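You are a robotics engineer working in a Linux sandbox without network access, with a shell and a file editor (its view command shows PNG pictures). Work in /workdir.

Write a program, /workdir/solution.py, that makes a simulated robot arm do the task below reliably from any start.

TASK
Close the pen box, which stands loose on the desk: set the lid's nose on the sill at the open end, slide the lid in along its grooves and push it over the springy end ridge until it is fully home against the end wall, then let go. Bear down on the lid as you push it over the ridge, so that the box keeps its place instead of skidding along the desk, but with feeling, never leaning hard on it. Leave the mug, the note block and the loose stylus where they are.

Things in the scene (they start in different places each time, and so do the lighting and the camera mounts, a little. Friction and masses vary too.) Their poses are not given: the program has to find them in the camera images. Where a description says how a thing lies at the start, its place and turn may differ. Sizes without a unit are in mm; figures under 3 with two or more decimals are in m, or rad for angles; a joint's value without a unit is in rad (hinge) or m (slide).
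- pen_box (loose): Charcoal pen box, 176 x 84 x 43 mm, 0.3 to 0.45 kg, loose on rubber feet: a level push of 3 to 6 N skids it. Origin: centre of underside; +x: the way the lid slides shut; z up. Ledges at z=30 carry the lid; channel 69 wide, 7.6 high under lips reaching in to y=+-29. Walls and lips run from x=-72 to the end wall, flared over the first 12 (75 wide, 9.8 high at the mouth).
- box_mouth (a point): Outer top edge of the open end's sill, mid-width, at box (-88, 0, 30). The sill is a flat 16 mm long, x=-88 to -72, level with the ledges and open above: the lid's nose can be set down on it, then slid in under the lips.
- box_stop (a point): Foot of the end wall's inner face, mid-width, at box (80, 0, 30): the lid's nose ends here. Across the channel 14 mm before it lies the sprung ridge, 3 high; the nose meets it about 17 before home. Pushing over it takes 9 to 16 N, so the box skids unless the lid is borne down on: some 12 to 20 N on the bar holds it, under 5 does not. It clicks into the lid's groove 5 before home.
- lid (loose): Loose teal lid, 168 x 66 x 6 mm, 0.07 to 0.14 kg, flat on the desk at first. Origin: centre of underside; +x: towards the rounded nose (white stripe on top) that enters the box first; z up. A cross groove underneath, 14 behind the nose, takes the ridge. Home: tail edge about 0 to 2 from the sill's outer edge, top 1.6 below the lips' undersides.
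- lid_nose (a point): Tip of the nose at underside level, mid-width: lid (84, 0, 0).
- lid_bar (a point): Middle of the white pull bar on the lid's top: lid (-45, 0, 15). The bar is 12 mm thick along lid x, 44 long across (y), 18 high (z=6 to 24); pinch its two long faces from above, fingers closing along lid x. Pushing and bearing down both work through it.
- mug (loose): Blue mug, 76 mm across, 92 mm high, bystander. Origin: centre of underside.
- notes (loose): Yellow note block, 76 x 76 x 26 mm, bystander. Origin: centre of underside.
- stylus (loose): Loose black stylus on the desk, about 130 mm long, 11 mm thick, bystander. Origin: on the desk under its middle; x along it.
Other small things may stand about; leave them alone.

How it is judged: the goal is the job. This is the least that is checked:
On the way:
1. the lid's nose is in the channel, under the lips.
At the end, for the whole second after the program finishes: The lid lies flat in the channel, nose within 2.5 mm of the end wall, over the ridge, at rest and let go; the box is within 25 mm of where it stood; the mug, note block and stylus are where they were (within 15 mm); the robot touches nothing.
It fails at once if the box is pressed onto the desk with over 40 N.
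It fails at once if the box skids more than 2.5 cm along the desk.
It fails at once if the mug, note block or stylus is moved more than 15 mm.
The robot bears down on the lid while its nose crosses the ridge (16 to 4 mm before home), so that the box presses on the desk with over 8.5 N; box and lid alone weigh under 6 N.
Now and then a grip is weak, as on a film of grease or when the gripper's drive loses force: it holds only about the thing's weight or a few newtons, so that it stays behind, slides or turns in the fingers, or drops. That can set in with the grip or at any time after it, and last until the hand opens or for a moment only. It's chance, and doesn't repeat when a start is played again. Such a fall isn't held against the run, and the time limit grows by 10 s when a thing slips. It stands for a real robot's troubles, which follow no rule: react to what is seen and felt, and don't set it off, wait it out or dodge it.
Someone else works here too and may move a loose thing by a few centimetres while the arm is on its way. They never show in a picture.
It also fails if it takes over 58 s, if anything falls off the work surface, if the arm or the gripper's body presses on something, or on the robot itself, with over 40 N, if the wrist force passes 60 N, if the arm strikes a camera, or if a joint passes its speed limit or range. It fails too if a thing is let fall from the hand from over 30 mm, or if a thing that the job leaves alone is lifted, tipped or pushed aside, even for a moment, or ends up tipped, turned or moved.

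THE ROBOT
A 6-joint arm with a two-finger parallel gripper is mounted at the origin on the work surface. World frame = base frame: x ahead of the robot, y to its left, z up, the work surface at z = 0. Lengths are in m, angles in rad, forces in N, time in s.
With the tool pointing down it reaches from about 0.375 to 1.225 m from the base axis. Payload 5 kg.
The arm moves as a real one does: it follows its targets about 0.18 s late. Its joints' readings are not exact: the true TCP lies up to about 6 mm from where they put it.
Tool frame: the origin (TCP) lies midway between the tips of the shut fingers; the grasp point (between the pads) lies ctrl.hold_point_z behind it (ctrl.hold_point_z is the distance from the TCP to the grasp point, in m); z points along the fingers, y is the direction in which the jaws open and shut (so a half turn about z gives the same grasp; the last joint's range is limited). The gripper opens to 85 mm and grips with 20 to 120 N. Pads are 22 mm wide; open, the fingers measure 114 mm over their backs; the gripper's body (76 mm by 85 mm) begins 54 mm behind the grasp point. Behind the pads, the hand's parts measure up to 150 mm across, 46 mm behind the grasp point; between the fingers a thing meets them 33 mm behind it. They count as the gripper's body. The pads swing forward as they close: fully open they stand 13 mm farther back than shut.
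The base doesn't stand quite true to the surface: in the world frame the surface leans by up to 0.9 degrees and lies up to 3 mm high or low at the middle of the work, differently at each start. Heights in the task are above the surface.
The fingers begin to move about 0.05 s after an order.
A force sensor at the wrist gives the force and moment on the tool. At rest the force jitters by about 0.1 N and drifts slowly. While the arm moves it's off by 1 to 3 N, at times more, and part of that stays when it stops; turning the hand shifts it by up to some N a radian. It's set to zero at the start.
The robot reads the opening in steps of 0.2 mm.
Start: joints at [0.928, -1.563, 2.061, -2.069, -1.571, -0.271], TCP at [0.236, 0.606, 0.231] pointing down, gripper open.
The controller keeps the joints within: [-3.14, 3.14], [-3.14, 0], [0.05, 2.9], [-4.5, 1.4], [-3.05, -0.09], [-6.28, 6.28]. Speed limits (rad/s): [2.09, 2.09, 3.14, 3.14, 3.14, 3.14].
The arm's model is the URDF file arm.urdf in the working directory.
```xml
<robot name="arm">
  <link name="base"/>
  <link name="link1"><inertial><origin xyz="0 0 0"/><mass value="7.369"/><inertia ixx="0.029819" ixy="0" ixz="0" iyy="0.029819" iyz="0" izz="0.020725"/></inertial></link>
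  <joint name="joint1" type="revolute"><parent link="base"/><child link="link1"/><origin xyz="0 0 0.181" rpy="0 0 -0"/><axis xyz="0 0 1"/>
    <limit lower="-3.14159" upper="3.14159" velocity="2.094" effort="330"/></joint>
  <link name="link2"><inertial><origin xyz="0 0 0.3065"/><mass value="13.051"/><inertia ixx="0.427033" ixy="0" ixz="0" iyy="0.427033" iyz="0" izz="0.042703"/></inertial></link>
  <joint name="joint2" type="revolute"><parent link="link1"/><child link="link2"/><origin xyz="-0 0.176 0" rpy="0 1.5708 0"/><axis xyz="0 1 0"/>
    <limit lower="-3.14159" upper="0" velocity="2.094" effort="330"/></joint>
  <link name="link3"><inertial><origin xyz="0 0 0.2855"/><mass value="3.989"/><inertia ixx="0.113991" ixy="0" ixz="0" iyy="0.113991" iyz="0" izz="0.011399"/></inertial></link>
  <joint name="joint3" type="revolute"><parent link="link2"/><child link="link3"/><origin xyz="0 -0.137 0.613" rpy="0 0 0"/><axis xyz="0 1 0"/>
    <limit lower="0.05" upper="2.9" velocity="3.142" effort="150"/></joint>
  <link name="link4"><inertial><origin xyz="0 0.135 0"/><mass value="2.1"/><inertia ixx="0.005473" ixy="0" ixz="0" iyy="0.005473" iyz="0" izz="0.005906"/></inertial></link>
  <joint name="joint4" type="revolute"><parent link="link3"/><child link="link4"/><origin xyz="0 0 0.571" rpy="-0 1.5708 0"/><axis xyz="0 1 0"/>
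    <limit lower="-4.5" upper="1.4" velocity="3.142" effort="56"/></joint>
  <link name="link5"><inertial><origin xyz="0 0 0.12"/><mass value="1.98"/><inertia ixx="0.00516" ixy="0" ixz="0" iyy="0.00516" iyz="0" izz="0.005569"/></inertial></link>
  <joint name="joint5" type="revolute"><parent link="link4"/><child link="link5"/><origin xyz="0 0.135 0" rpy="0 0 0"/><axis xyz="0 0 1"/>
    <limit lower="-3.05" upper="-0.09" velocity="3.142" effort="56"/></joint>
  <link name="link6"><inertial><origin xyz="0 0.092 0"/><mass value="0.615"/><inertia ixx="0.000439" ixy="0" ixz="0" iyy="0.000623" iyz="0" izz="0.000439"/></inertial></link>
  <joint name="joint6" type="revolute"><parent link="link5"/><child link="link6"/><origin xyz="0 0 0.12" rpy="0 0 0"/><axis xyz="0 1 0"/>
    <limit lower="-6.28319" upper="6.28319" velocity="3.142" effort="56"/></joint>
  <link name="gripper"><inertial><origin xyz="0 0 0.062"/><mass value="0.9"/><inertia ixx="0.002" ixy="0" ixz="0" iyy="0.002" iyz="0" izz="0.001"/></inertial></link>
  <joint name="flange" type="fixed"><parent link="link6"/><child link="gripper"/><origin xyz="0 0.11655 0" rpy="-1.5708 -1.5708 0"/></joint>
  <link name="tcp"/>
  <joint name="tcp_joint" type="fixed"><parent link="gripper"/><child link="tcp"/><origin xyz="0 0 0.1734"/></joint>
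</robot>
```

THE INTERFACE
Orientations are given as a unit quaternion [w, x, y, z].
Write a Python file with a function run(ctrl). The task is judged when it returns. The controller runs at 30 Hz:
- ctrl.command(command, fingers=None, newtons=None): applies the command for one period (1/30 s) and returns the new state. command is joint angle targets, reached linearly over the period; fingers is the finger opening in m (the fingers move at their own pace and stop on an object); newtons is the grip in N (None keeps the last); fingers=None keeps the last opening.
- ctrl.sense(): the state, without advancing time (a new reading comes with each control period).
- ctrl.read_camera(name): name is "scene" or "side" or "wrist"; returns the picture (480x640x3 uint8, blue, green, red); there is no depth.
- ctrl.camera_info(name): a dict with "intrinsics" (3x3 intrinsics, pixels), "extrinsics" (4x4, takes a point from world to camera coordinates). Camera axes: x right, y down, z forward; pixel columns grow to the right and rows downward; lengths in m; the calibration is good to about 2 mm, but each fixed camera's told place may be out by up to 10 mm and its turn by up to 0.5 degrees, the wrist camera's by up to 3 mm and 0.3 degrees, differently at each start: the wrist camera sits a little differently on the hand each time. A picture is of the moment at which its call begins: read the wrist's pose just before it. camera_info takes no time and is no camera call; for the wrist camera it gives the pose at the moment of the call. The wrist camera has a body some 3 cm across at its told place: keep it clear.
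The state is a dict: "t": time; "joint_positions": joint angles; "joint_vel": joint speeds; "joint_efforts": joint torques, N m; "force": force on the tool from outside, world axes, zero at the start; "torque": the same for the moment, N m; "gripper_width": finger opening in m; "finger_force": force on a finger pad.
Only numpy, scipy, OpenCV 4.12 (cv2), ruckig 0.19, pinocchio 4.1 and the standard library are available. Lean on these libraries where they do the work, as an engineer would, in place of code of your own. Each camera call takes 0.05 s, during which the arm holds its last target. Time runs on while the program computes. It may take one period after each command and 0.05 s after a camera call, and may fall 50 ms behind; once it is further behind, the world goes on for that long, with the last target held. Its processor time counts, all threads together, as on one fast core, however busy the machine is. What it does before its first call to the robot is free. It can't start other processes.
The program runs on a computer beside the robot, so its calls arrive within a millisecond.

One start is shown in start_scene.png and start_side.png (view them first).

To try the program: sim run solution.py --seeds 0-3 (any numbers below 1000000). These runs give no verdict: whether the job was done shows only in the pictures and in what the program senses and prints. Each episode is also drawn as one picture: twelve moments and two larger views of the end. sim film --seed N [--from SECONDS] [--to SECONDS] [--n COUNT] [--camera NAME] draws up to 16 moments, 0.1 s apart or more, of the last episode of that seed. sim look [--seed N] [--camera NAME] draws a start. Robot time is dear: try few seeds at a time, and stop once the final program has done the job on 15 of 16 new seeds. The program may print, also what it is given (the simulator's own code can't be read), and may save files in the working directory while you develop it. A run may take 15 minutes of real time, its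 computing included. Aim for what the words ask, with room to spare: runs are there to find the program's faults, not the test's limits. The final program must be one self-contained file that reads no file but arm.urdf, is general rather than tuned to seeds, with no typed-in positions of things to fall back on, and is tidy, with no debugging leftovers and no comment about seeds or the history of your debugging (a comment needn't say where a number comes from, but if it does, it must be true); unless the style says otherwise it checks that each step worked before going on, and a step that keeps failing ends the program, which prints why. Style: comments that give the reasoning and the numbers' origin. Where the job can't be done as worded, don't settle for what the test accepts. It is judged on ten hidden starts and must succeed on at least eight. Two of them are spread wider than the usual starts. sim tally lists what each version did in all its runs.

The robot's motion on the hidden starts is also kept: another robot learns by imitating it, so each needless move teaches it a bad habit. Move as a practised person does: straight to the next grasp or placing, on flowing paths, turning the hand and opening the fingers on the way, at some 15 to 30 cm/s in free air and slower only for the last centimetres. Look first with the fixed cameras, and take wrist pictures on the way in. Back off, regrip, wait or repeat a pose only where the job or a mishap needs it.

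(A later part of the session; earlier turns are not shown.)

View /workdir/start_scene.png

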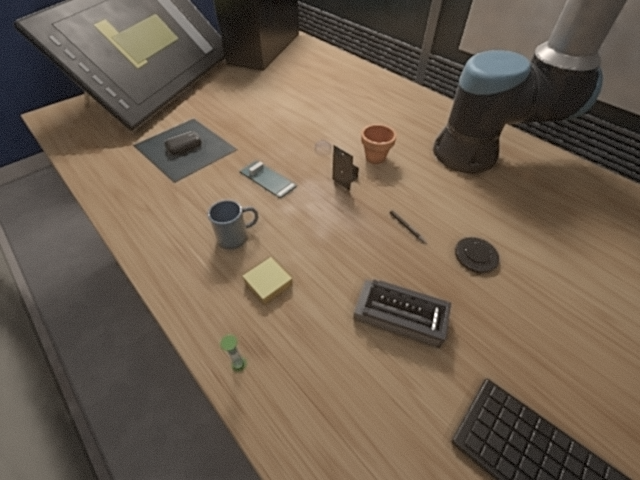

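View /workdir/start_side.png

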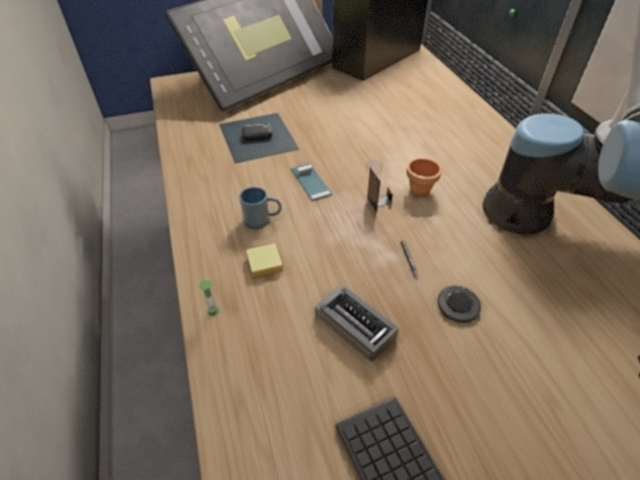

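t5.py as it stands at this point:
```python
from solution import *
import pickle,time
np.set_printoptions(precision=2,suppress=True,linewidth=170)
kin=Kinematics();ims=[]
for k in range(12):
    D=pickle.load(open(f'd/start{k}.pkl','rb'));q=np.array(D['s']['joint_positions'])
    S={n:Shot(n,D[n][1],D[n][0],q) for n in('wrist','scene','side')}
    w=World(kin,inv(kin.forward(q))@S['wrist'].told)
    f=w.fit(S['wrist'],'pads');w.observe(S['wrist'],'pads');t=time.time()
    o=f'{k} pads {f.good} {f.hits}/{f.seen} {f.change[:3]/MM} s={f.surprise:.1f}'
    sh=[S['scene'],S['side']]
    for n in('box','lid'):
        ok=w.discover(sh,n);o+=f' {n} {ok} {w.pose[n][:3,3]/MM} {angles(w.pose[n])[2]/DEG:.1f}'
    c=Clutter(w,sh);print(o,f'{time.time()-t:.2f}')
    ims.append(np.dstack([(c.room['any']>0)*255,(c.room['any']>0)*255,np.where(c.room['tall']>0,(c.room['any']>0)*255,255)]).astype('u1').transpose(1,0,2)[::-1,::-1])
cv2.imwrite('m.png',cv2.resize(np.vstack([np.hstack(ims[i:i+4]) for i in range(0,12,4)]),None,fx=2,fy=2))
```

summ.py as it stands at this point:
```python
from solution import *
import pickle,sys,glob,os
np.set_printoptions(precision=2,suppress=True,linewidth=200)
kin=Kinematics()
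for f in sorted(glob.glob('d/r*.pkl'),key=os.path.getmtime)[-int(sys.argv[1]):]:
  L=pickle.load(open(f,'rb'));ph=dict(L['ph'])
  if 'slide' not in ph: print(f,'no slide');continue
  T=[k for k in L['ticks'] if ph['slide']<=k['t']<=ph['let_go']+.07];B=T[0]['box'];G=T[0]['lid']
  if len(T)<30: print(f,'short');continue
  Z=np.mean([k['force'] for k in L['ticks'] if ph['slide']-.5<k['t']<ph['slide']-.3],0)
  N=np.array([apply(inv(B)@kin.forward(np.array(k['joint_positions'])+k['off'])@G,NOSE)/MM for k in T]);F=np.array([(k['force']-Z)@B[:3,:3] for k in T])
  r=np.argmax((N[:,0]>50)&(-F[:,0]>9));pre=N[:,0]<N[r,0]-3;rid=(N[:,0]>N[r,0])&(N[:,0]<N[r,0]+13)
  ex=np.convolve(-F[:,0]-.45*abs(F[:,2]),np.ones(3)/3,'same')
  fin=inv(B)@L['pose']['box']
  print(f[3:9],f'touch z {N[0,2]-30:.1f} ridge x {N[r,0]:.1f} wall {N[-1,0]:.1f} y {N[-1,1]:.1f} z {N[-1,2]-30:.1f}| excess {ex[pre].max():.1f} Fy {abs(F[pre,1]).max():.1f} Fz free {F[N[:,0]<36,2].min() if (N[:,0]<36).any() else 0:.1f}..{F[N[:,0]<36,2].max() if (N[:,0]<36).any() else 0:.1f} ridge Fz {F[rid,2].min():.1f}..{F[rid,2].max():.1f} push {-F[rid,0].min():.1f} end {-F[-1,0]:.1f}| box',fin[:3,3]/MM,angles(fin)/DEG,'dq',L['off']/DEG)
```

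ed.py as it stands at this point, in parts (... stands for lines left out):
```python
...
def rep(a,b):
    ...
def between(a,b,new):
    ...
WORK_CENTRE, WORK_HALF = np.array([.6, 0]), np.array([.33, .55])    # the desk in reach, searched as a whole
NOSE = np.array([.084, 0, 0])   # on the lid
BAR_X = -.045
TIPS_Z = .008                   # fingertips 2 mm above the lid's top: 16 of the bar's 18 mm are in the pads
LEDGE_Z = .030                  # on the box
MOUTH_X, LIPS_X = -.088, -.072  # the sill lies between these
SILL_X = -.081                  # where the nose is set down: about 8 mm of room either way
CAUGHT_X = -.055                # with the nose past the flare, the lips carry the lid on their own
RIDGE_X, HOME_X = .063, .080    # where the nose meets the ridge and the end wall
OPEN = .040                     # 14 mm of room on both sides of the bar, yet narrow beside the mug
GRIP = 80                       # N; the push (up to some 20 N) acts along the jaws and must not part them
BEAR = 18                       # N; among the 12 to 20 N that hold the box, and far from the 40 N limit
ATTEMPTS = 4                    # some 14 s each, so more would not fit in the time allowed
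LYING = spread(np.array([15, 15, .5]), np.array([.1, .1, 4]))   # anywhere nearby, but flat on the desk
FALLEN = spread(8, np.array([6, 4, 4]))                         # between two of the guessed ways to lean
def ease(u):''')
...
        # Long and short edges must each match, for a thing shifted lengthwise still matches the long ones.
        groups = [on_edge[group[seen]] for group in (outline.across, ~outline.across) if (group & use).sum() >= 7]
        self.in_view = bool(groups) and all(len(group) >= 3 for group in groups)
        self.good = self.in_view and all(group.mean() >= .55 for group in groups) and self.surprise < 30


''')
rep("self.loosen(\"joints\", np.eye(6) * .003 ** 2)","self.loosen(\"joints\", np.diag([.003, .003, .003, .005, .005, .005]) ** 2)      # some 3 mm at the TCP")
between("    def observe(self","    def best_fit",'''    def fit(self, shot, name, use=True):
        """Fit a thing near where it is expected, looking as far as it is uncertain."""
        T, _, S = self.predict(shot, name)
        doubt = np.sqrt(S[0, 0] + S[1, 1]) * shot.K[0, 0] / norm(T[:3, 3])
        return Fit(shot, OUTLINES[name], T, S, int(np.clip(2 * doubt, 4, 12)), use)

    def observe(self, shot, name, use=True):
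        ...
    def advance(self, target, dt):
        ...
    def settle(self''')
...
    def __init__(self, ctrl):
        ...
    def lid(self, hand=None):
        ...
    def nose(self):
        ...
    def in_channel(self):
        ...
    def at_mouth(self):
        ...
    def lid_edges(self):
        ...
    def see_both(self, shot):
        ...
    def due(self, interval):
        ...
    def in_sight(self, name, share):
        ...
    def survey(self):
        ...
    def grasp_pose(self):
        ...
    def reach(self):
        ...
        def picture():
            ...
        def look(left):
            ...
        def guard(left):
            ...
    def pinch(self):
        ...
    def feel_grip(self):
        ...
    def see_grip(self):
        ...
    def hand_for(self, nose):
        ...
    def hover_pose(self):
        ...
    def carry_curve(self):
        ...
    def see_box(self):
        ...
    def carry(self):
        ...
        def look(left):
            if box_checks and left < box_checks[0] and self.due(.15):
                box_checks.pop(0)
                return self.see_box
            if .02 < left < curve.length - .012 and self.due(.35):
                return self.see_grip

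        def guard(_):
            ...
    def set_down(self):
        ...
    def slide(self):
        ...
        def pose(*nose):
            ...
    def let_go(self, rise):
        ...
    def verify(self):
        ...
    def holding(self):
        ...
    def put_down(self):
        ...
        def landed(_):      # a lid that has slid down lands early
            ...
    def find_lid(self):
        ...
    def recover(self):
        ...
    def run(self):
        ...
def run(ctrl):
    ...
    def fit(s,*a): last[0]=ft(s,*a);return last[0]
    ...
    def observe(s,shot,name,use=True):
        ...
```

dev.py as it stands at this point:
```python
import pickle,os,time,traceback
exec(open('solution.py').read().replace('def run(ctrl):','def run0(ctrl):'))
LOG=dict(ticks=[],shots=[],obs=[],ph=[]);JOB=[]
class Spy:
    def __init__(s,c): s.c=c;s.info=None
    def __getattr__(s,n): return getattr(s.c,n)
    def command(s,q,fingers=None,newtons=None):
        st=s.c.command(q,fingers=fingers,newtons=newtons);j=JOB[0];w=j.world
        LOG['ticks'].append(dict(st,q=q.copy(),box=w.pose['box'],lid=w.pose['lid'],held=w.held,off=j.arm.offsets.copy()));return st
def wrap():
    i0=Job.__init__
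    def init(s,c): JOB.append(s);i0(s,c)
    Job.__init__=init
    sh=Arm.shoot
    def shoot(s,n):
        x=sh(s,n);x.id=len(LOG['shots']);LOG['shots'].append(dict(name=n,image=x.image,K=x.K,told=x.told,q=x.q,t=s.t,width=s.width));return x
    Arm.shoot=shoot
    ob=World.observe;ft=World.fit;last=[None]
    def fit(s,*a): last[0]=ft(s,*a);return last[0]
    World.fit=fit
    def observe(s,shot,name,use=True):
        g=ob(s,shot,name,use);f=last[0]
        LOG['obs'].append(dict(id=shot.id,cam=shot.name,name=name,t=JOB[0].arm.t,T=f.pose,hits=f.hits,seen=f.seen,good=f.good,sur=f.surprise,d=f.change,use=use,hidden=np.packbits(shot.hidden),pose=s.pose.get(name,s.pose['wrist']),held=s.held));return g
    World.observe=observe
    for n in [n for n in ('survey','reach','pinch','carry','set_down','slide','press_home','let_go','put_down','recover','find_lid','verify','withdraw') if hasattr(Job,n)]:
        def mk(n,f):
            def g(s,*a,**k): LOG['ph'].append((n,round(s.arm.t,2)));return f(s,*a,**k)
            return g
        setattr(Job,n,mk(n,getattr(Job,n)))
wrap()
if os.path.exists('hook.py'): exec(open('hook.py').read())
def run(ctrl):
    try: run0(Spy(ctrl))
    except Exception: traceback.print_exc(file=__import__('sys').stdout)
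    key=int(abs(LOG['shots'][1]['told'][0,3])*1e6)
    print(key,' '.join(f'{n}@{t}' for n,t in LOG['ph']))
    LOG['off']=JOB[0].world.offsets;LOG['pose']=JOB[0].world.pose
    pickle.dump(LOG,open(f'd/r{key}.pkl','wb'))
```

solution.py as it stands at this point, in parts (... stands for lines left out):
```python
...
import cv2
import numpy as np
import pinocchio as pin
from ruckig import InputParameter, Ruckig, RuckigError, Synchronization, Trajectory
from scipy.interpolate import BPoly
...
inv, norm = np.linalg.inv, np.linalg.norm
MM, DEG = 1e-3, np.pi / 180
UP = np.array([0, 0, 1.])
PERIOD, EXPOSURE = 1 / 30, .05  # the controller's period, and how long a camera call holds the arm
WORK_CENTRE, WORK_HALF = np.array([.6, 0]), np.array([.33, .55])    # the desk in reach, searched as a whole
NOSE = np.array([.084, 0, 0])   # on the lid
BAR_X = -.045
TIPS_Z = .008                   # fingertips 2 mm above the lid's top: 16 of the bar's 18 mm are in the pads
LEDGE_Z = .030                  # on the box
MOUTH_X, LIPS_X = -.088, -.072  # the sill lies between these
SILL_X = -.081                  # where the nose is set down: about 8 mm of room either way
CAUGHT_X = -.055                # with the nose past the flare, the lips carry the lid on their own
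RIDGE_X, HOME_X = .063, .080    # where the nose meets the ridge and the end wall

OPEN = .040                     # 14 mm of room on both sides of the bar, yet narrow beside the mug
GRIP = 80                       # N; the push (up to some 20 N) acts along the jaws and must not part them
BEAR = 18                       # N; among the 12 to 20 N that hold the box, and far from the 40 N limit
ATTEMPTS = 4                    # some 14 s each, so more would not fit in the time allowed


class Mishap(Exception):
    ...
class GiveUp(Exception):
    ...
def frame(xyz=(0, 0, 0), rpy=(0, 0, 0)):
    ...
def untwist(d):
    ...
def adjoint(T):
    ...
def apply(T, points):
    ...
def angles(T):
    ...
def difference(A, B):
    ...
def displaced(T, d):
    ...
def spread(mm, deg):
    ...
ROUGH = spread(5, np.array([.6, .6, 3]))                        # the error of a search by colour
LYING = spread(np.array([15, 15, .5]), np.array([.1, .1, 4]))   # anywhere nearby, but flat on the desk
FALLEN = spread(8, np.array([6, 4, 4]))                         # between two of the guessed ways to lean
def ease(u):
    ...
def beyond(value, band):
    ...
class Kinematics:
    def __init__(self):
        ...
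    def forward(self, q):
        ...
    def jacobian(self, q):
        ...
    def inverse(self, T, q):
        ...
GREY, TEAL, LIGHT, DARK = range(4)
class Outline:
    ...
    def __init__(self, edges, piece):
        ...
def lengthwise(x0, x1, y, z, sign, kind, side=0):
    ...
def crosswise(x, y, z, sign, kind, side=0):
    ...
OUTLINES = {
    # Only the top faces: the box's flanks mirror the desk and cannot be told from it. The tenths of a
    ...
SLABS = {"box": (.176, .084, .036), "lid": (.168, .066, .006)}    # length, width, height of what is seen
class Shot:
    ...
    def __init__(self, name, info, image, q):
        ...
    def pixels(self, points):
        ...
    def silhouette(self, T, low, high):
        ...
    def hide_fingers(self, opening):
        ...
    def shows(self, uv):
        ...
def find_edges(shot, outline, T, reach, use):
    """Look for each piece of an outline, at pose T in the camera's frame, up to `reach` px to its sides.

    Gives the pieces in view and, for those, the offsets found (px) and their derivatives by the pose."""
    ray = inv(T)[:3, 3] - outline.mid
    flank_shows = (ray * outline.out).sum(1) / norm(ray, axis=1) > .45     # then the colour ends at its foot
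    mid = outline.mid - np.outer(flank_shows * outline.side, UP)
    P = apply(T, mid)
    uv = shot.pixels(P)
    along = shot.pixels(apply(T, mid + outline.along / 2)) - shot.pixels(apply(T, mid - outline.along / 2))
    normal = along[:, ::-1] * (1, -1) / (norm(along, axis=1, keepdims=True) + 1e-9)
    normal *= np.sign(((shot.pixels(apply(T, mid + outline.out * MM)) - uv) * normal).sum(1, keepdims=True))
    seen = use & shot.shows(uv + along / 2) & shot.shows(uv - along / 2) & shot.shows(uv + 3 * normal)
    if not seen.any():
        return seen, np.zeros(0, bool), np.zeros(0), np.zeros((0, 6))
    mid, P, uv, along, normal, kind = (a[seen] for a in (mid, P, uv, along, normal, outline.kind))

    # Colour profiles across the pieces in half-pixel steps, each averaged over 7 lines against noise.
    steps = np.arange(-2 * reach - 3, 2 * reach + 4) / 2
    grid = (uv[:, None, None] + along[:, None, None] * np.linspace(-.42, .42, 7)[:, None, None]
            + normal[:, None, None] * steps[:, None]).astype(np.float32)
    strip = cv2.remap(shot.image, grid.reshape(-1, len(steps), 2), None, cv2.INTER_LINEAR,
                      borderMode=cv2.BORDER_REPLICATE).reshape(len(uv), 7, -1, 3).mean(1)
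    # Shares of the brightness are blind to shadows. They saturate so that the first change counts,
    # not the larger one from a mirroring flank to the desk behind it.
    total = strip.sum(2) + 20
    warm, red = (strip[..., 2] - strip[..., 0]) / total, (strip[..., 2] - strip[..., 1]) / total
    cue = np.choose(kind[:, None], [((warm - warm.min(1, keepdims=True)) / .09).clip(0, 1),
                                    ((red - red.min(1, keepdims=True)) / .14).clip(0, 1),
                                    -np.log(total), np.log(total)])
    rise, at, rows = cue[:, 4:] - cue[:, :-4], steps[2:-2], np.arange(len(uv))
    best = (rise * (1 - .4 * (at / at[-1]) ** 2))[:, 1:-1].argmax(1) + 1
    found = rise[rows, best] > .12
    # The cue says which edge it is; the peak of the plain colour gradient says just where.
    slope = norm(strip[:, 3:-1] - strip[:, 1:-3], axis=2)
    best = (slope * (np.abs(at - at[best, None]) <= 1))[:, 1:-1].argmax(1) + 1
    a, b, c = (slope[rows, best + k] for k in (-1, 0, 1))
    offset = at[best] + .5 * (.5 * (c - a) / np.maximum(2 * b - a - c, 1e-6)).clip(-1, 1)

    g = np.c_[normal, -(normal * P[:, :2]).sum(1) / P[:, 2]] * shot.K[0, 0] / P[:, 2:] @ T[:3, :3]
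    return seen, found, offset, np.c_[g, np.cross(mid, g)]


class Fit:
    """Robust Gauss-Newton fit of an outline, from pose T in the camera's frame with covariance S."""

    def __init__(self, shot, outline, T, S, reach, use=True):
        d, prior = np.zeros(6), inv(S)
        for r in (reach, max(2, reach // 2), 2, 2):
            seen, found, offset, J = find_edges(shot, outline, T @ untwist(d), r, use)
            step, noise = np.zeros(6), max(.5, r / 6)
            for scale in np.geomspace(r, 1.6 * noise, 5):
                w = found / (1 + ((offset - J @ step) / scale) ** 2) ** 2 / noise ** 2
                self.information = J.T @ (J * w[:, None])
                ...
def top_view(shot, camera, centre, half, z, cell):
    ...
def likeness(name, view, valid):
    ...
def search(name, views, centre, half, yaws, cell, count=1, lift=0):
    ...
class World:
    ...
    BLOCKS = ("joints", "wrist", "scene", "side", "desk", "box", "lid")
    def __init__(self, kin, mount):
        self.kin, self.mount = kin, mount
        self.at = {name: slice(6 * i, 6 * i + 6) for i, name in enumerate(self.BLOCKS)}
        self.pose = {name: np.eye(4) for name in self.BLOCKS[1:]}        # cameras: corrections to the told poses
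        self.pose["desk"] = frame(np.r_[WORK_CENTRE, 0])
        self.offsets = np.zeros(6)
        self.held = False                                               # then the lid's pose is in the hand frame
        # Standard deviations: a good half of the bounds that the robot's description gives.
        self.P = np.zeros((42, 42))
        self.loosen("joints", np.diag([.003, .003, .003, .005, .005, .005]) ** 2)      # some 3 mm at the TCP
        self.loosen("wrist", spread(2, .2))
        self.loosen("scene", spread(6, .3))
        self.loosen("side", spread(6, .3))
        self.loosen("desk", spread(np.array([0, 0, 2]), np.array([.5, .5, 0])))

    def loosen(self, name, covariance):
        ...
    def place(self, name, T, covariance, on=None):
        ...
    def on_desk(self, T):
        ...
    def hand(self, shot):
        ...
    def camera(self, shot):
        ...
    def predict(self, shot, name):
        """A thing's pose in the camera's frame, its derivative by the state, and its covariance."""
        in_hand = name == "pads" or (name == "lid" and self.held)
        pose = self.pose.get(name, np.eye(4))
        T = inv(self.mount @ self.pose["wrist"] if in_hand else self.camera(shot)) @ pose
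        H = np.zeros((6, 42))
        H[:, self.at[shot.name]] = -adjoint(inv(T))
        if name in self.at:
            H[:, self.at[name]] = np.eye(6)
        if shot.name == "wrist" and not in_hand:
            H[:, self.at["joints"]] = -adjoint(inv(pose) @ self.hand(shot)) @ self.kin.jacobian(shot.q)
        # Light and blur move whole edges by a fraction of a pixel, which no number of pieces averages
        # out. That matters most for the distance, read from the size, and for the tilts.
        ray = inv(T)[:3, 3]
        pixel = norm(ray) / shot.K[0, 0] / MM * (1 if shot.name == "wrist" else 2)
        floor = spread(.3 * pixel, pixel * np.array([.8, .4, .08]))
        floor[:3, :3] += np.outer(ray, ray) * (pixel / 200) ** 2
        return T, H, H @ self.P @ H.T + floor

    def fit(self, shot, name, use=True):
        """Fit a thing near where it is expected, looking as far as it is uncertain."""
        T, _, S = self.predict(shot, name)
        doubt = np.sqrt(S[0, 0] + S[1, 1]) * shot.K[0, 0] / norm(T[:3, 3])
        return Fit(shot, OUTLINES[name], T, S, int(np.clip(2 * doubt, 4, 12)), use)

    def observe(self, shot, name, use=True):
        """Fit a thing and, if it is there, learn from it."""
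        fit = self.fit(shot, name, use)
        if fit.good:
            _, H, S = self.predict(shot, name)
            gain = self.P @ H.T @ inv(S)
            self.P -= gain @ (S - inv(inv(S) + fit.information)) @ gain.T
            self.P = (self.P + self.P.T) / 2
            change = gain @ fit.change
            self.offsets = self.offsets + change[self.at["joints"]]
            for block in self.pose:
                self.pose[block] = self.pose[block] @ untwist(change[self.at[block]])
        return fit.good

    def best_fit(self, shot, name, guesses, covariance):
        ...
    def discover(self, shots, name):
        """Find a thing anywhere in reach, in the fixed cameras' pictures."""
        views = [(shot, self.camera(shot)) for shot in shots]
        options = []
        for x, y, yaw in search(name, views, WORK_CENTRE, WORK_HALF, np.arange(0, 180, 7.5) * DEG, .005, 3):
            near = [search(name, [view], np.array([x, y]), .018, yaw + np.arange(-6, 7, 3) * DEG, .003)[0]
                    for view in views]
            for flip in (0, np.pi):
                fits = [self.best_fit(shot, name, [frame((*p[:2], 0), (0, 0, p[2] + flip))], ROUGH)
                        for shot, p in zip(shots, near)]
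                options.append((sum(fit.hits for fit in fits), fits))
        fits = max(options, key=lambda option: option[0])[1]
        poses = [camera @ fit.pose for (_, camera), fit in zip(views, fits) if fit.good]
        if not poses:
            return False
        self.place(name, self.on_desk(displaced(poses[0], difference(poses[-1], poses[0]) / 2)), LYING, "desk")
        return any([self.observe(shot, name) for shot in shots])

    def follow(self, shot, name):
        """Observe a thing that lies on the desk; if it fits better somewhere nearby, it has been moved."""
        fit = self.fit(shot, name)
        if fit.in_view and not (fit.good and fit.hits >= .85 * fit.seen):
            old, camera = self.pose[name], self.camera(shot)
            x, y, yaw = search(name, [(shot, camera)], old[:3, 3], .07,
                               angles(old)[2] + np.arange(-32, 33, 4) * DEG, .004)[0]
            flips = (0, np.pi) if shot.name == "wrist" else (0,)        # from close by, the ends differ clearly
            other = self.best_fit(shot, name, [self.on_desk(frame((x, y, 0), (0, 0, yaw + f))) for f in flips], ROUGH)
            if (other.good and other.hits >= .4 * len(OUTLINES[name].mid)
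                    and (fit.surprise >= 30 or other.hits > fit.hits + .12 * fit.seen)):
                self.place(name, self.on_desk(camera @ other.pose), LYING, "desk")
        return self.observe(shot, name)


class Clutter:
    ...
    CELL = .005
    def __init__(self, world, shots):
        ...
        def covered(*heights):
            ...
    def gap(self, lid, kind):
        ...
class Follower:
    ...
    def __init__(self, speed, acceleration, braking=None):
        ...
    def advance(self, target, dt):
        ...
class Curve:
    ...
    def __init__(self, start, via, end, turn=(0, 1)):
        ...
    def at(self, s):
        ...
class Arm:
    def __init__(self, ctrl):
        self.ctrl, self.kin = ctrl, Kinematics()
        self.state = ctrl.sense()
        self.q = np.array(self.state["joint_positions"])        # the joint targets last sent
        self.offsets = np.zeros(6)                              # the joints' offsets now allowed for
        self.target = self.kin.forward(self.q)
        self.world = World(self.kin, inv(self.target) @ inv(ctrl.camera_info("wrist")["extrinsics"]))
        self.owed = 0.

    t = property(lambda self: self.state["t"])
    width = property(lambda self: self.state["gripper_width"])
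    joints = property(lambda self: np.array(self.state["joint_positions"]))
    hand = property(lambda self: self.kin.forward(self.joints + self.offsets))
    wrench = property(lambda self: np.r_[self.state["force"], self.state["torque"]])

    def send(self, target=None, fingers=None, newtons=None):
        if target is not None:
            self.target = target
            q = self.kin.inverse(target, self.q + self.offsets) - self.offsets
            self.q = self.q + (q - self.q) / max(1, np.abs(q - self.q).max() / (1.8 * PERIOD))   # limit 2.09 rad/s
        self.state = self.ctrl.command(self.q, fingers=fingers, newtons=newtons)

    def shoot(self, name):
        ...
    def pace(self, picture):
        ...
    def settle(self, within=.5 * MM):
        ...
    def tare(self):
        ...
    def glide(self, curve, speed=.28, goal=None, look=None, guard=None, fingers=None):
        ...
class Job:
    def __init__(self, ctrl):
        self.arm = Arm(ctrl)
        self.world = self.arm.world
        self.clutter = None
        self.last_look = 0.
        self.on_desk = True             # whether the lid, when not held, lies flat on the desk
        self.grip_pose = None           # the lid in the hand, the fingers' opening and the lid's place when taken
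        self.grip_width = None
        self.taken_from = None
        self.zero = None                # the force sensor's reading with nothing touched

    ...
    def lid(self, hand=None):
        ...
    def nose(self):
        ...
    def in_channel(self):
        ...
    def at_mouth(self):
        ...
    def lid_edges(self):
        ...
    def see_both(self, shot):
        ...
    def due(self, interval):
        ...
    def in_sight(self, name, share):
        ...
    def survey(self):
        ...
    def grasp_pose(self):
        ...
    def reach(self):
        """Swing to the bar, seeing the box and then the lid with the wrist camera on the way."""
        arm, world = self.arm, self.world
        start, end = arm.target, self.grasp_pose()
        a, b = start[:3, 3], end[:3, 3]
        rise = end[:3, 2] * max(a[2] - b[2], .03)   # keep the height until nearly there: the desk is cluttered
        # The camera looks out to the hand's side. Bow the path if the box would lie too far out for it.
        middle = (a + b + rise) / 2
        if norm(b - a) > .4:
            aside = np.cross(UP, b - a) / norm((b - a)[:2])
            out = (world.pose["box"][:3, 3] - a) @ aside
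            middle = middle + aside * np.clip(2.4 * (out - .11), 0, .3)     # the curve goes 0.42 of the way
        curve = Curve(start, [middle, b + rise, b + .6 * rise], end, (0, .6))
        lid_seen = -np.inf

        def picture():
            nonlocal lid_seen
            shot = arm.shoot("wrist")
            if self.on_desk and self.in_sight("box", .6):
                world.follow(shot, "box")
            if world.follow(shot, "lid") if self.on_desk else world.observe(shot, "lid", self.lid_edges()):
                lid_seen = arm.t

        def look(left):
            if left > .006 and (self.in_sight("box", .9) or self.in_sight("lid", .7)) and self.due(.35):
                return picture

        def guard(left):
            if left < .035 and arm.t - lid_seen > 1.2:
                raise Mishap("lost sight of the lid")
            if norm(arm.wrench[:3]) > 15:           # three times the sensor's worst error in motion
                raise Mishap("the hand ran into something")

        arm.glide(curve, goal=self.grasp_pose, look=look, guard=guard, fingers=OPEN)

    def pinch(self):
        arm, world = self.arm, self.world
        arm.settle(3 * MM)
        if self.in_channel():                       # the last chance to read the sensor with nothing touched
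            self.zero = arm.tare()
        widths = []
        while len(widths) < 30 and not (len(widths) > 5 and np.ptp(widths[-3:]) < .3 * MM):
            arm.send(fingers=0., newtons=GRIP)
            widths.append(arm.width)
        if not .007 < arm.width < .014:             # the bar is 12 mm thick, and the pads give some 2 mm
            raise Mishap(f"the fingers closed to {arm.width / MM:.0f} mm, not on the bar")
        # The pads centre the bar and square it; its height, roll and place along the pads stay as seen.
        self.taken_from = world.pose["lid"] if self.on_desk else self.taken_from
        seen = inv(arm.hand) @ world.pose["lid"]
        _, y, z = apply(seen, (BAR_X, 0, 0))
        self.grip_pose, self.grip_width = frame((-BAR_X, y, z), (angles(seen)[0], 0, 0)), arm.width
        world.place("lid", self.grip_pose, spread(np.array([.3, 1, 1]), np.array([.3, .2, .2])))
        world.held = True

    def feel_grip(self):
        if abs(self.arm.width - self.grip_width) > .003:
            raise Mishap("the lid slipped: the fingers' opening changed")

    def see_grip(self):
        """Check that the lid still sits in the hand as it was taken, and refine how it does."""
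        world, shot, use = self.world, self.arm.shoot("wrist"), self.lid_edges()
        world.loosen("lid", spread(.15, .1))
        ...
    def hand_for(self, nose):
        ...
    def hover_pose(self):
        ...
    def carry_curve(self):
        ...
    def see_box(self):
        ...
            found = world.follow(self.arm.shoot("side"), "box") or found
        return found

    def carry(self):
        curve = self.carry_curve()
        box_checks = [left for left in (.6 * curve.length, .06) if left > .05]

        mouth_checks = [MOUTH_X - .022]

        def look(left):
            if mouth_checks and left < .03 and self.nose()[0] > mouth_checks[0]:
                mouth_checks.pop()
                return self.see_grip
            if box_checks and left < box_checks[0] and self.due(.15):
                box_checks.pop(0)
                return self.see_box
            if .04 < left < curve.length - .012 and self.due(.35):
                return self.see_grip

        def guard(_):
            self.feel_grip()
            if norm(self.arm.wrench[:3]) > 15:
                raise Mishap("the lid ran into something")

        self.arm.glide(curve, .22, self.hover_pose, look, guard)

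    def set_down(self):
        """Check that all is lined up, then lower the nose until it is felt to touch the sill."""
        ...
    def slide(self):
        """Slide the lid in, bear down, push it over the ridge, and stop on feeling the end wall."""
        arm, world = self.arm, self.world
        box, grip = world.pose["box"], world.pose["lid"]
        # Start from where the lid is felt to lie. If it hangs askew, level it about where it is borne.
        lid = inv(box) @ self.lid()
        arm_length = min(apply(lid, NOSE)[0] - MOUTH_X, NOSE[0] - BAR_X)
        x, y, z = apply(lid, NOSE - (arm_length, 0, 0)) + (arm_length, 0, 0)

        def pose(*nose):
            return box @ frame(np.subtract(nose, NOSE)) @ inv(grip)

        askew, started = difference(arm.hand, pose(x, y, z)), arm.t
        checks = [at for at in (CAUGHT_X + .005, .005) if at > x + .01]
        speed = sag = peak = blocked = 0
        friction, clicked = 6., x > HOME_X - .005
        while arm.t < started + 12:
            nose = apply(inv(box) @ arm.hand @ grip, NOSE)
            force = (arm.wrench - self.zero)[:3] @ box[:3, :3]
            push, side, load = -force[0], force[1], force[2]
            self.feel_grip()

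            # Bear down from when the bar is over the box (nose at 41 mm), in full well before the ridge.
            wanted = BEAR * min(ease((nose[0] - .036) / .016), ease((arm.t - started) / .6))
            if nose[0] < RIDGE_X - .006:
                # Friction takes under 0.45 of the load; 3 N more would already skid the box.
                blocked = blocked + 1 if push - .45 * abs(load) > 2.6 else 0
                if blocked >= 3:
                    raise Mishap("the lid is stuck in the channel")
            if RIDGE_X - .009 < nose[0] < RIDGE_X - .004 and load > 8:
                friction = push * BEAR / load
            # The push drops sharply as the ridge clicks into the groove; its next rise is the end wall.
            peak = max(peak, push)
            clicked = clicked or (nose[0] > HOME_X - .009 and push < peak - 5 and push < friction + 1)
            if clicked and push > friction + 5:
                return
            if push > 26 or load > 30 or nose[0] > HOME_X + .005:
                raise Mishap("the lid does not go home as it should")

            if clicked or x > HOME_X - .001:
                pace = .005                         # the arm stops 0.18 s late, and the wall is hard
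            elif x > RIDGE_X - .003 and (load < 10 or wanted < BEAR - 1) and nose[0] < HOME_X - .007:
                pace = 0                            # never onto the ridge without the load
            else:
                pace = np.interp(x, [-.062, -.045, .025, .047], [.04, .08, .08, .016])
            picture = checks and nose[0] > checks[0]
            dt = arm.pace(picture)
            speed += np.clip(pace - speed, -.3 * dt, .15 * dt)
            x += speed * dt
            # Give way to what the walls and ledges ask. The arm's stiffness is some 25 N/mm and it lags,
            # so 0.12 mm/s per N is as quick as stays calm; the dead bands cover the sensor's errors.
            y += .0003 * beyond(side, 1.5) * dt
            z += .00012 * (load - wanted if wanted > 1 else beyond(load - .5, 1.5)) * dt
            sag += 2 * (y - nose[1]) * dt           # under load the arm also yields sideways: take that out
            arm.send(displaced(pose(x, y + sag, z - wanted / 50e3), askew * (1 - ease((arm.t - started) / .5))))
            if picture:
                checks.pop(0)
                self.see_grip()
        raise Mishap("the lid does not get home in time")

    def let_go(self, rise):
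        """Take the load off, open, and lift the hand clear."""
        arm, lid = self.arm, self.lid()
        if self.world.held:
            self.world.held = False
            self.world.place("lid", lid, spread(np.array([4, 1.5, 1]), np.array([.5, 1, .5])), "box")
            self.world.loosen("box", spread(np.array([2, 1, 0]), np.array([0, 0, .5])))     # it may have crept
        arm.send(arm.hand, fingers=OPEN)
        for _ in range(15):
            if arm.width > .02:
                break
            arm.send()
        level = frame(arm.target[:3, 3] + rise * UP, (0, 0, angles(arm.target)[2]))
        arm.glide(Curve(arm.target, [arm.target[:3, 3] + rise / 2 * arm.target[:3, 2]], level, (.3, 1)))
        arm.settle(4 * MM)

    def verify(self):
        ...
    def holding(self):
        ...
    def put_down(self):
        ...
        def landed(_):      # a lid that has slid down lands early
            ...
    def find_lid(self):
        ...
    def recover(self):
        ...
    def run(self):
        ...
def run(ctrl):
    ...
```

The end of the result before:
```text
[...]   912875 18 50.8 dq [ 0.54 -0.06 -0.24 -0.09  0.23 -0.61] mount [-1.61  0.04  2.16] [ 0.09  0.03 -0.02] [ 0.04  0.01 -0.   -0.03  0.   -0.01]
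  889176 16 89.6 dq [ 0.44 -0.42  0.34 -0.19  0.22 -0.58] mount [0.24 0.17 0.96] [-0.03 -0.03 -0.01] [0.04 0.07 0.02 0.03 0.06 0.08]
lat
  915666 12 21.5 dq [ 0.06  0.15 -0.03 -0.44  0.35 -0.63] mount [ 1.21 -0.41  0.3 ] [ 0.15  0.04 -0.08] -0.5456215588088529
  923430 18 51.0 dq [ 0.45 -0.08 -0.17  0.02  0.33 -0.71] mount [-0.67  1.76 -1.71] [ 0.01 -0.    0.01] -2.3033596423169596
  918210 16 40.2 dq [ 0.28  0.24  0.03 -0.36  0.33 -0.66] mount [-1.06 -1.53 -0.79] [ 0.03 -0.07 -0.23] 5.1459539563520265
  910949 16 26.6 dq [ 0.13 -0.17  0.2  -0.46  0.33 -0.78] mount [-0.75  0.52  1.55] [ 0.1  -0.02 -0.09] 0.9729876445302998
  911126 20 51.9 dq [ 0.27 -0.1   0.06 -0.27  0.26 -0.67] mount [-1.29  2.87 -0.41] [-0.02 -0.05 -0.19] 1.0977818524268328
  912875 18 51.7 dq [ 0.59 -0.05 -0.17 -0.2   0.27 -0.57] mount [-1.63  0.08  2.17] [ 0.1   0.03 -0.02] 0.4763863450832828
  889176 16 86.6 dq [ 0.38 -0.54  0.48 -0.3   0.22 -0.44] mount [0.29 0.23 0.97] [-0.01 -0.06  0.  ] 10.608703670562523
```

```bash
cd /workdir; python - <<'EOF'
exec(open('edlib.py').read())
rep('''        mouth_checks = [MOUTH_X - .022]

''','')
rep('''            if mouth_checks and left < .03 and self.nose()[0] > mouth_checks[0]:
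                mouth_checks.pop()
                return self.see_grip
''','')
rep("if .04 < left < curve.length - .012","if .02 < left < curve.length - .012")
rep("if left > .05]\n\n\n" if "if left > .05]\n\n\n" in s else "if left > .05]\n","if left > .05]\n")
rep('''OPEN = .040 ''','''# How far this arm's joints stand from their readings: the mean of fits to the pictures of seven trials.
# The filter only starts from here.
JOINT_OFFSETS = np.array([.3, -.05, .05, -.27, .31, -.68]) * DEG

OPEN = .040 ''')
rep('''GRIP = 80 ''','''PINCH = 20                      # N; the pads swing forward under load and would press the lid on the desk
GRIP = 80 ''')
rep("        self.offsets = np.zeros(6)\n        self.held","        self.offsets = JOINT_OFFSETS.copy()\n        self.held")
rep("np.diag([.003, .003, .003, .005, .005, .005]) ** 2)      # some 3 mm at the TCP","np.eye(6) * .003 ** 2)")
rep('''        self.offsets = np.zeros(6)                              # the joints' offsets now allowed for
        self.target = self.kin.forward(self.q)
        self.world = World(self.kin, inv(self.target) @ inv(ctrl.camera_info("wrist")["extrinsics"]))
''','''        self.offsets = JOINT_OFFSETS.copy()                     # the joints' offsets now allowed for
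        self.target = self.kin.forward(self.q + self.offsets)
        mount = inv(self.kin.forward(self.q)) @ inv(ctrl.camera_info("wrist")["extrinsics"])
        self.world = World(self.kin, mount)
        self.newtons = PINCH
''')
rep("def send(self, target=None, fingers=None, newtons=None)","def send(self, target=None, fingers=None)")
rep("newtons=newtons)","newtons=self.newtons)")
rep("arm.send(fingers=0., newtons=GRIP)","arm.send(fingers=0.)")
rep("        widths = []\n","        widths, arm.newtons = [], PINCH\n")
rep('''        def guard(_):
            self.feel_grip()
            if norm(self.arm.wrench[:3]) > 15:
''','''        def guard(left):
            self.feel_grip()
            if left < curve.length - .01:           # the lid is off the desk
                self.arm.newtons = GRIP
            if norm(self.arm.wrench[:3]) > 20:
''')
rep("        box, grip = world.pose[\"box\"], world.pose[\"lid\"]\n","        box, grip, arm.newtons = world.pose[\"box\"], world.pose[\"lid\"], GRIP\n")
rep("        self.grip_width = None\n","")
rep("# the lid in the hand, the fingers' opening and the lid's place when taken","# the lid in the hand when it was taken")
rep("        self.taken_from = None\n","        self.taken_from = None          # the lid's last place on the desk\n        self.unmatched = [\"box\", \"lid\"]   # things that the wrist camera has yet to see\n")
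rep('''        if not .007 < arm.width < .014:             # the bar is 12 mm thick, and the pads give some 2 mm
''','''        if not self.on_bar():
''')
rep("self.grip_pose, self.grip_width = frame((-BAR_X, y, z), (angles(seen)[0], 0, 0)), arm.width","self.grip_pose = frame((-BAR_X, y, z), (angles(seen)[0], 0, 0))")
rep('''    def feel_grip(self):
        if abs(self.arm.width - self.grip_width) > .003:
''','''    def on_bar(self):
        return .008 < self.arm.width < .014         # the bar is 12 mm thick, and the pads give up to 2.5 mm

    def feel_grip(self):
        if not self.on_bar():
''')
# guess-started fits
rep('''from pose T in the camera's frame with covariance S."""

    def __init__(self, shot, outline, T, S, reach, use=True):
        d, prior = np.zeros(6), inv(S)
''','''expected at pose T in the camera's frame with covariance S."""

    def __init__(self, shot, outline, T, S, reach, use=True, guess=None):
        d, prior = np.zeros(6) if guess is None else pin.log6(pin.SE3(inv(T) @ guess)).vector, inv(S)
''')
rep('''    def fit(self, shot, name, use=True):
        """Fit a thing near where it is expected, looking as far as it is uncertain."""
''','''    def fit(self, shot, name, use=True, guess=None):
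        """Fit a thing near a guess, or else near where it is expected, looking as far as it is uncertain."""
''')
rep("return Fit(shot, OUTLINES[name], T, S, int(np.clip(2 * doubt, 4, 12)), use)","reach = int(np.clip(2 * doubt, 4, 12)) if guess is None else 2\n        return Fit(shot, OUTLINES[name], T, S, reach, use, guess)")
rep("def observe(self, shot, name, use=True):","def observe(self, shot, name, use=True, guess=None):")
rep("fit = self.fit(shot, name, use)\n        if fit.good:","fit = self.fit(shot, name, use, guess)\n        if fit.good:")
rep("self.observe(shot, name) for shot in shots]","self.observe(shot, name, guess=fit.pose) for shot, fit in zip(shots, fits)]")
rep('''                self.place(name, self.on_desk(camera @ other.pose), LYING, "desk")
        return self.observe(shot, name)
''','''                if self.fit(shot, name, guess=other.pose).surprise >= 30:
                    self.place(name, self.on_desk(camera @ other.pose), LYING, "desk")
                return self.observe(shot, name, guess=other.pose)
        return self.observe(shot, name)
''')
rep("floor = spread(.3 * pixel, pixel * np.array([.8, .4, .08]))","floor = spread(.3 * pixel, np.minimum(pixel * np.array([.8, .4, .08]), 1.5))")
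between("        def picture():\n            nonlocal lid_seen","        def guard(left):\n            if left < .035",'''        def match():
            # A fixed camera's error and a thing's being moved look alike, unless that camera sees the
            # thing just before the wrist camera first does.
            shot = arm.shoot("scene")
            for name in [name for name in self.unmatched if self.in_sight(name, .7)]:
                self.unmatched.remove(name)
                if not world.follow(shot, name):
                    world.place(name, world.pose[name], LYING, "desk")
            self.last_look -= .25

        def picture():
            nonlocal lid_seen
            shot = arm.shoot("wrist")
            if self.on_desk and "box" not in self.unmatched and self.in_sight("box", .6):
                world.follow(shot, "box")
            if "lid" not in self.unmatched and (
                    world.follow(shot, "lid") if self.on_desk else world.observe(shot, "lid", self.lid_edges())):
                lid_seen = arm.t

        def look(left):
            if any(self.in_sight(name, .9) for name in self.unmatched) and self.due(.15):
                return match
            if left > .006 and (self.in_sight("box", .9) or self.in_sight("lid", .7)) and self.due(.35):
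                return picture

''')
rep('''        def pose(*nose):''','''        if x < CAUGHT_X:
            z += .0007                              # about how far the grip had flexed when the touch was felt

        def pose(*nose):''')
rep('''            self.world.held = False
            self.world.place("lid", lid, spread(np.array([4, 1.5, 1]), np.array([.5, 1, .5])), "box")
''','''            x, y, _ = self.nose()
            doubt = spread(np.array([4, 1.5, 1]), np.array([.5, 1, .5]))
            if self.in_channel() and x > .01:       # with its middle over the box, the lid lies flat on the ledges
                lid = self.world.pose["box"] @ frame(np.array([x, y, LEDGE_Z]) - NOSE)
                doubt = spread(np.array([4, 1.5, .2]), np.array([.1, .1, .5]))
            self.world.held = False
            self.world.place("lid", lid, doubt, "box")
''')
rep('''        arm, world = self.arm, self.world
        wrist = arm.shoot("wrist")
''','''        arm, world = self.arm, self.world
        wrist, self.unmatched = arm.shoot("wrist"), []
''')
save()
d=open('dev.py').read()
d=d.replace("def observe(s,shot,name,use=True):","def observe(s,shot,name,use=True,guess=None):").replace("ob(s,shot,name,use)","ob(s,shot,name,use,guess)").replace("def fit(s,*a): last[0]=ft(s,*a)","def fit(s,*a,**k): last[0]=ft(s,*a,**k)")
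open('dev.py','w').write(d)
EOF
python t5.py | cut -c1-150 | head -4; sim run dev.py --seeds 8-15 | grep -v drawn; python summ.py 8
```

```text
0 pads True 20/20 [-1.54  1.08  1.03] s=1.4 box True [555.25 177.15  -0.12] 74.1 lid True [ 616.64 -132.78   -0.26] 111.5 0.19
1 pads True 20/20 [-1.13  1.76 -0.38] s=1.8 box True [475.87 133.83   0.26] 83.9 lid True [ 541.47 -176.02   -1.11] 66.8 0.18
2 pads True 20/20 [1.37 0.63 0.57] s=0.6 box True [595.11 224.99  -0.07] 96.5 lid True [ 518.83 -277.26   -1.32] 77.8 0.24
3 pads True 20/20 [-0.76 -0.71  1.48] s=0.8 box True [467.28 179.39   1.22] 107.2 lid True [ 438.57 -217.79    1.48] 74.6 0.22
seed 8: ran (19.34 s, 0.16 s of it while the program computed)
  peaks (forces smoothed over 0.04 s; joint_speed as a share of its limit): {'wrist_N': 23.04, 'joint_speed': 0.32}; upsets: ['lid was moved 16 mm at 4.0 s']
  printed:
    At 6.0 s the lid slipped: the fingers' opening changed.
    Closed: the nose is seen -0.4 mm from the end wall.
    940295 survey@0.0 reach@0.0 pinch@5.09 carry@5.49 recover@6.04 let_go@6.04 find_lid@7.17 reach@7.17 pinch@8.38 carry@8.78 set_down@11.06 slide@11.59 let_go@16.93 verify@17.99
seed 9: ran (17.52 s, 0.07 s of it while the program computed)
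  peaks (forces smoothed over 0.04 s; joint_speed as a share of its limit): {'wrist_N': 21.72, 'joint_speed': 0.35}; upsets: ['lid was moved 22 mm at 3.6 s']
  printed:
    At 4.5 s lost sight of the lid.
    Closed: the nose is seen -0.3 mm from the end wall.
    914404 survey@0.0 reach@0.0 recover@4.53 let_go@4.53 find_lid@5.72 reach@5.72 pinch@7.14 carry@7.51 set_down@9.14 slide@9.88 let_go@15.11 verify@16.18
seed 10: ran (15.25 s, 0.07 s of it while the program computed)
  peaks (forces smoothed over 0.04 s; joint_speed as a share of its limit): {'wrist_N': 27.07, 'joint_speed': 0.4}
  printed:
    Closed: the nose is seen -0.2 mm from the end wall.
    913010 survey@0.0 reach@0.0 pinch@4.93 carry@5.33 set_down@7.2 slide@7.93 let_go@12.83 verify@13.9
seed 11: ran (15.01 s, 0.14 s of it while the program computed)
  peaks (forces smoothed over 0.04 s; joint_speed as a share of its limit): {'wrist_N': 27.46, 'joint_speed': 0.39}
  printed:
    Closed: the nose is seen -0.3 mm from the end wall.
    892630 survey@0.0 reach@0.0 pinch@4.58 carry@4.94 set_down@6.64 slide@7.24 let_go@12.54 verify@13.61
seed 12: ran (16.04 s, 0.11 s of it while the program computed)
  peaks (forces smoothed over 0.04 s; joint_speed as a share of its limit): {'wrist_N': 23.92, 'joint_speed': 0.35}
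  printed:
    Closed: the nose is seen -0.4 mm from the end wall.
    900927 survey@0.0 reach@0.0 pinch@4.84 carry@5.21 set_down@7.49 slide@8.26 let_go@13.62 verify@14.69
seed 13: ran (14.87 s, 0.13 s of it while the program computed)
  peaks (forces smoothed over 0.04 s; joint_speed as a share of its limit): {'wrist_N': 24.42, 'joint_speed': 0.36}; upsets: ['lid was moved 32 mm at 3.1 s']
  printed:
    Closed: the nose is seen -0.2 mm from the end wall.
    931711 survey@0.0 reach@0.0 pinch@4.62 carry@5.02 set_down@6.92 slide@7.65 let_go@12.45 verify@13.52
seed 14: ran (15.37 s, 0.12 s of it while the program computed)
  peaks (forces smoothed over 0.04 s; joint_speed as a share of its limit): {'wrist_N': 22.53, 'joint_speed': 0.35}
  printed:
    Closed: the nose is seen -0.5 mm from the end wall.
    915525 survey@0.0 reach@0.0 pinch@4.71 carry@5.08 set_down@7.19 slide@7.89 let_go@12.96 verify@14.03
seed 15: ran (21.37 s, 0.12 s of it while the program computed)
  peaks (forces smoothed over 0.04 s; joint_speed as a share of its limit): {'wrist_N': 26.91, 'joint_speed': 0.31}
  printed:
    At 6.1 s the lid slipped in the fingers.
    Closed: the nose is seen -0.2 mm from the end wall.
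    901418 survey@0.0 reach@0.0 pinch@5.03 carry@5.4 recover@6.12 put_down@6.12 let_go@8.3 find_lid@9.63 reach@9.63 pinch@10.97 carry@11.37 set_down@13.38 slide@14.08 let_go@18.95 verify@20.02
8 run
913010 touch z -0.0 ridge x 64.0 wall 80.8 y 0.1 z 0.7| excess 1.1 Fy 1.2 Fz free -1.3..3.7 ridge Fz 17.4..23.2 push 16.5 end 3.8| box [0.7  0.31 0.07] [ 0.02 -0.03  0.12] dq [ 0.39  0.01 -0.   -0.26  0.27 -0.71]
892630 touch z 2.5 ridge x 66.7 wall 83.3 y -0.0 z 2.3| excess 1.2 Fy 1.3 Fz free -0.6..3.4 ridge Fz 15.4..26.4 push 15.1 end 3.5| box [2.46 2.59 0.76] [ 0.09 -0.19  0.32] dq [ 0.39 -0.04 -0.16  0.07  0.4  -0.78]
914404 touch z -0.5 ridge x 65.4 wall 82.1 y 0.1 z -0.1| excess 0.9 Fy 1.4 Fz free -1.1..2.6 ridge Fz 15.0..22.6 push 15.2 end 4.0| box [1.82 0.81 0.03] [0.01 0.   0.13] dq [ 0.44 -0.17  0.21 -0.12  0.29 -0.77]
900927 touch z -1.0 ridge x 64.0 wall 80.6 y 0.1 z -1.6| excess 0.7 Fy 2.2 Fz free -0.3..2.3 ridge Fz 16.7..20.6 push 15.2 end 13.8| box [0.28 0.36 0.02] [-0.04 -0.03  0.  ] dq [ 0.29 -0.05  0.07 -0.32  0.41 -0.77]
940295 touch z 2.9 ridge x 66.4 wall 83.1 y 0.1 z 2.9| excess 1.4 Fy 1.2 Fz free -0.8..1.8 ridge Fz 18.3..20.7 push 14.0 end 3.3| box [2.63 0.63 0.12] [-0.   -0.04  0.03] dq [ 0.25 -0.07  0.03 -0.25  0.29 -0.69]
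931711 touch z -0.0 ridge x 63.9 wall 80.6 y 0.3 z 0.3| excess 0.8 Fy 2.2 Fz free -0.8..2.9 ridge Fz 18.0..22.4 push 14.9 end 3.2| box [0.29 0.83 0.1 ] [ 0.01 -0.02 -0.05] dq [ 0.29 -0.06  0.02 -0.13  0.41 -0.82]
915525 touch z 0.5 ridge x 64.0 wall 80.5 y 0.2 z -0.6| excess 0.6 Fy 1.1 Fz free -1.6..2.5 ridge Fz 13.8..23.8 push 12.9 end 5.4| box [0.23 0.44 0.09] [-0.01 -0.03 -0.11] dq [ 0.42 -0.04  0.07 -0.22  0.39 -0.81]
901418 touch z 0.5 ridge x 64.4 wall 81.0 y 0.1 z 1.1| excess 0.9 Fy 1.8 Fz free 0.3..3.4 ridge Fz 17.4..23.8 push 16.8 end 6.3| box [0.91 1.67 0.3 ] [ 0.08 -0.14  0.21] dq [ 0.26 -0.1   0.13 -0.29  0.36 -0.9 ]
```

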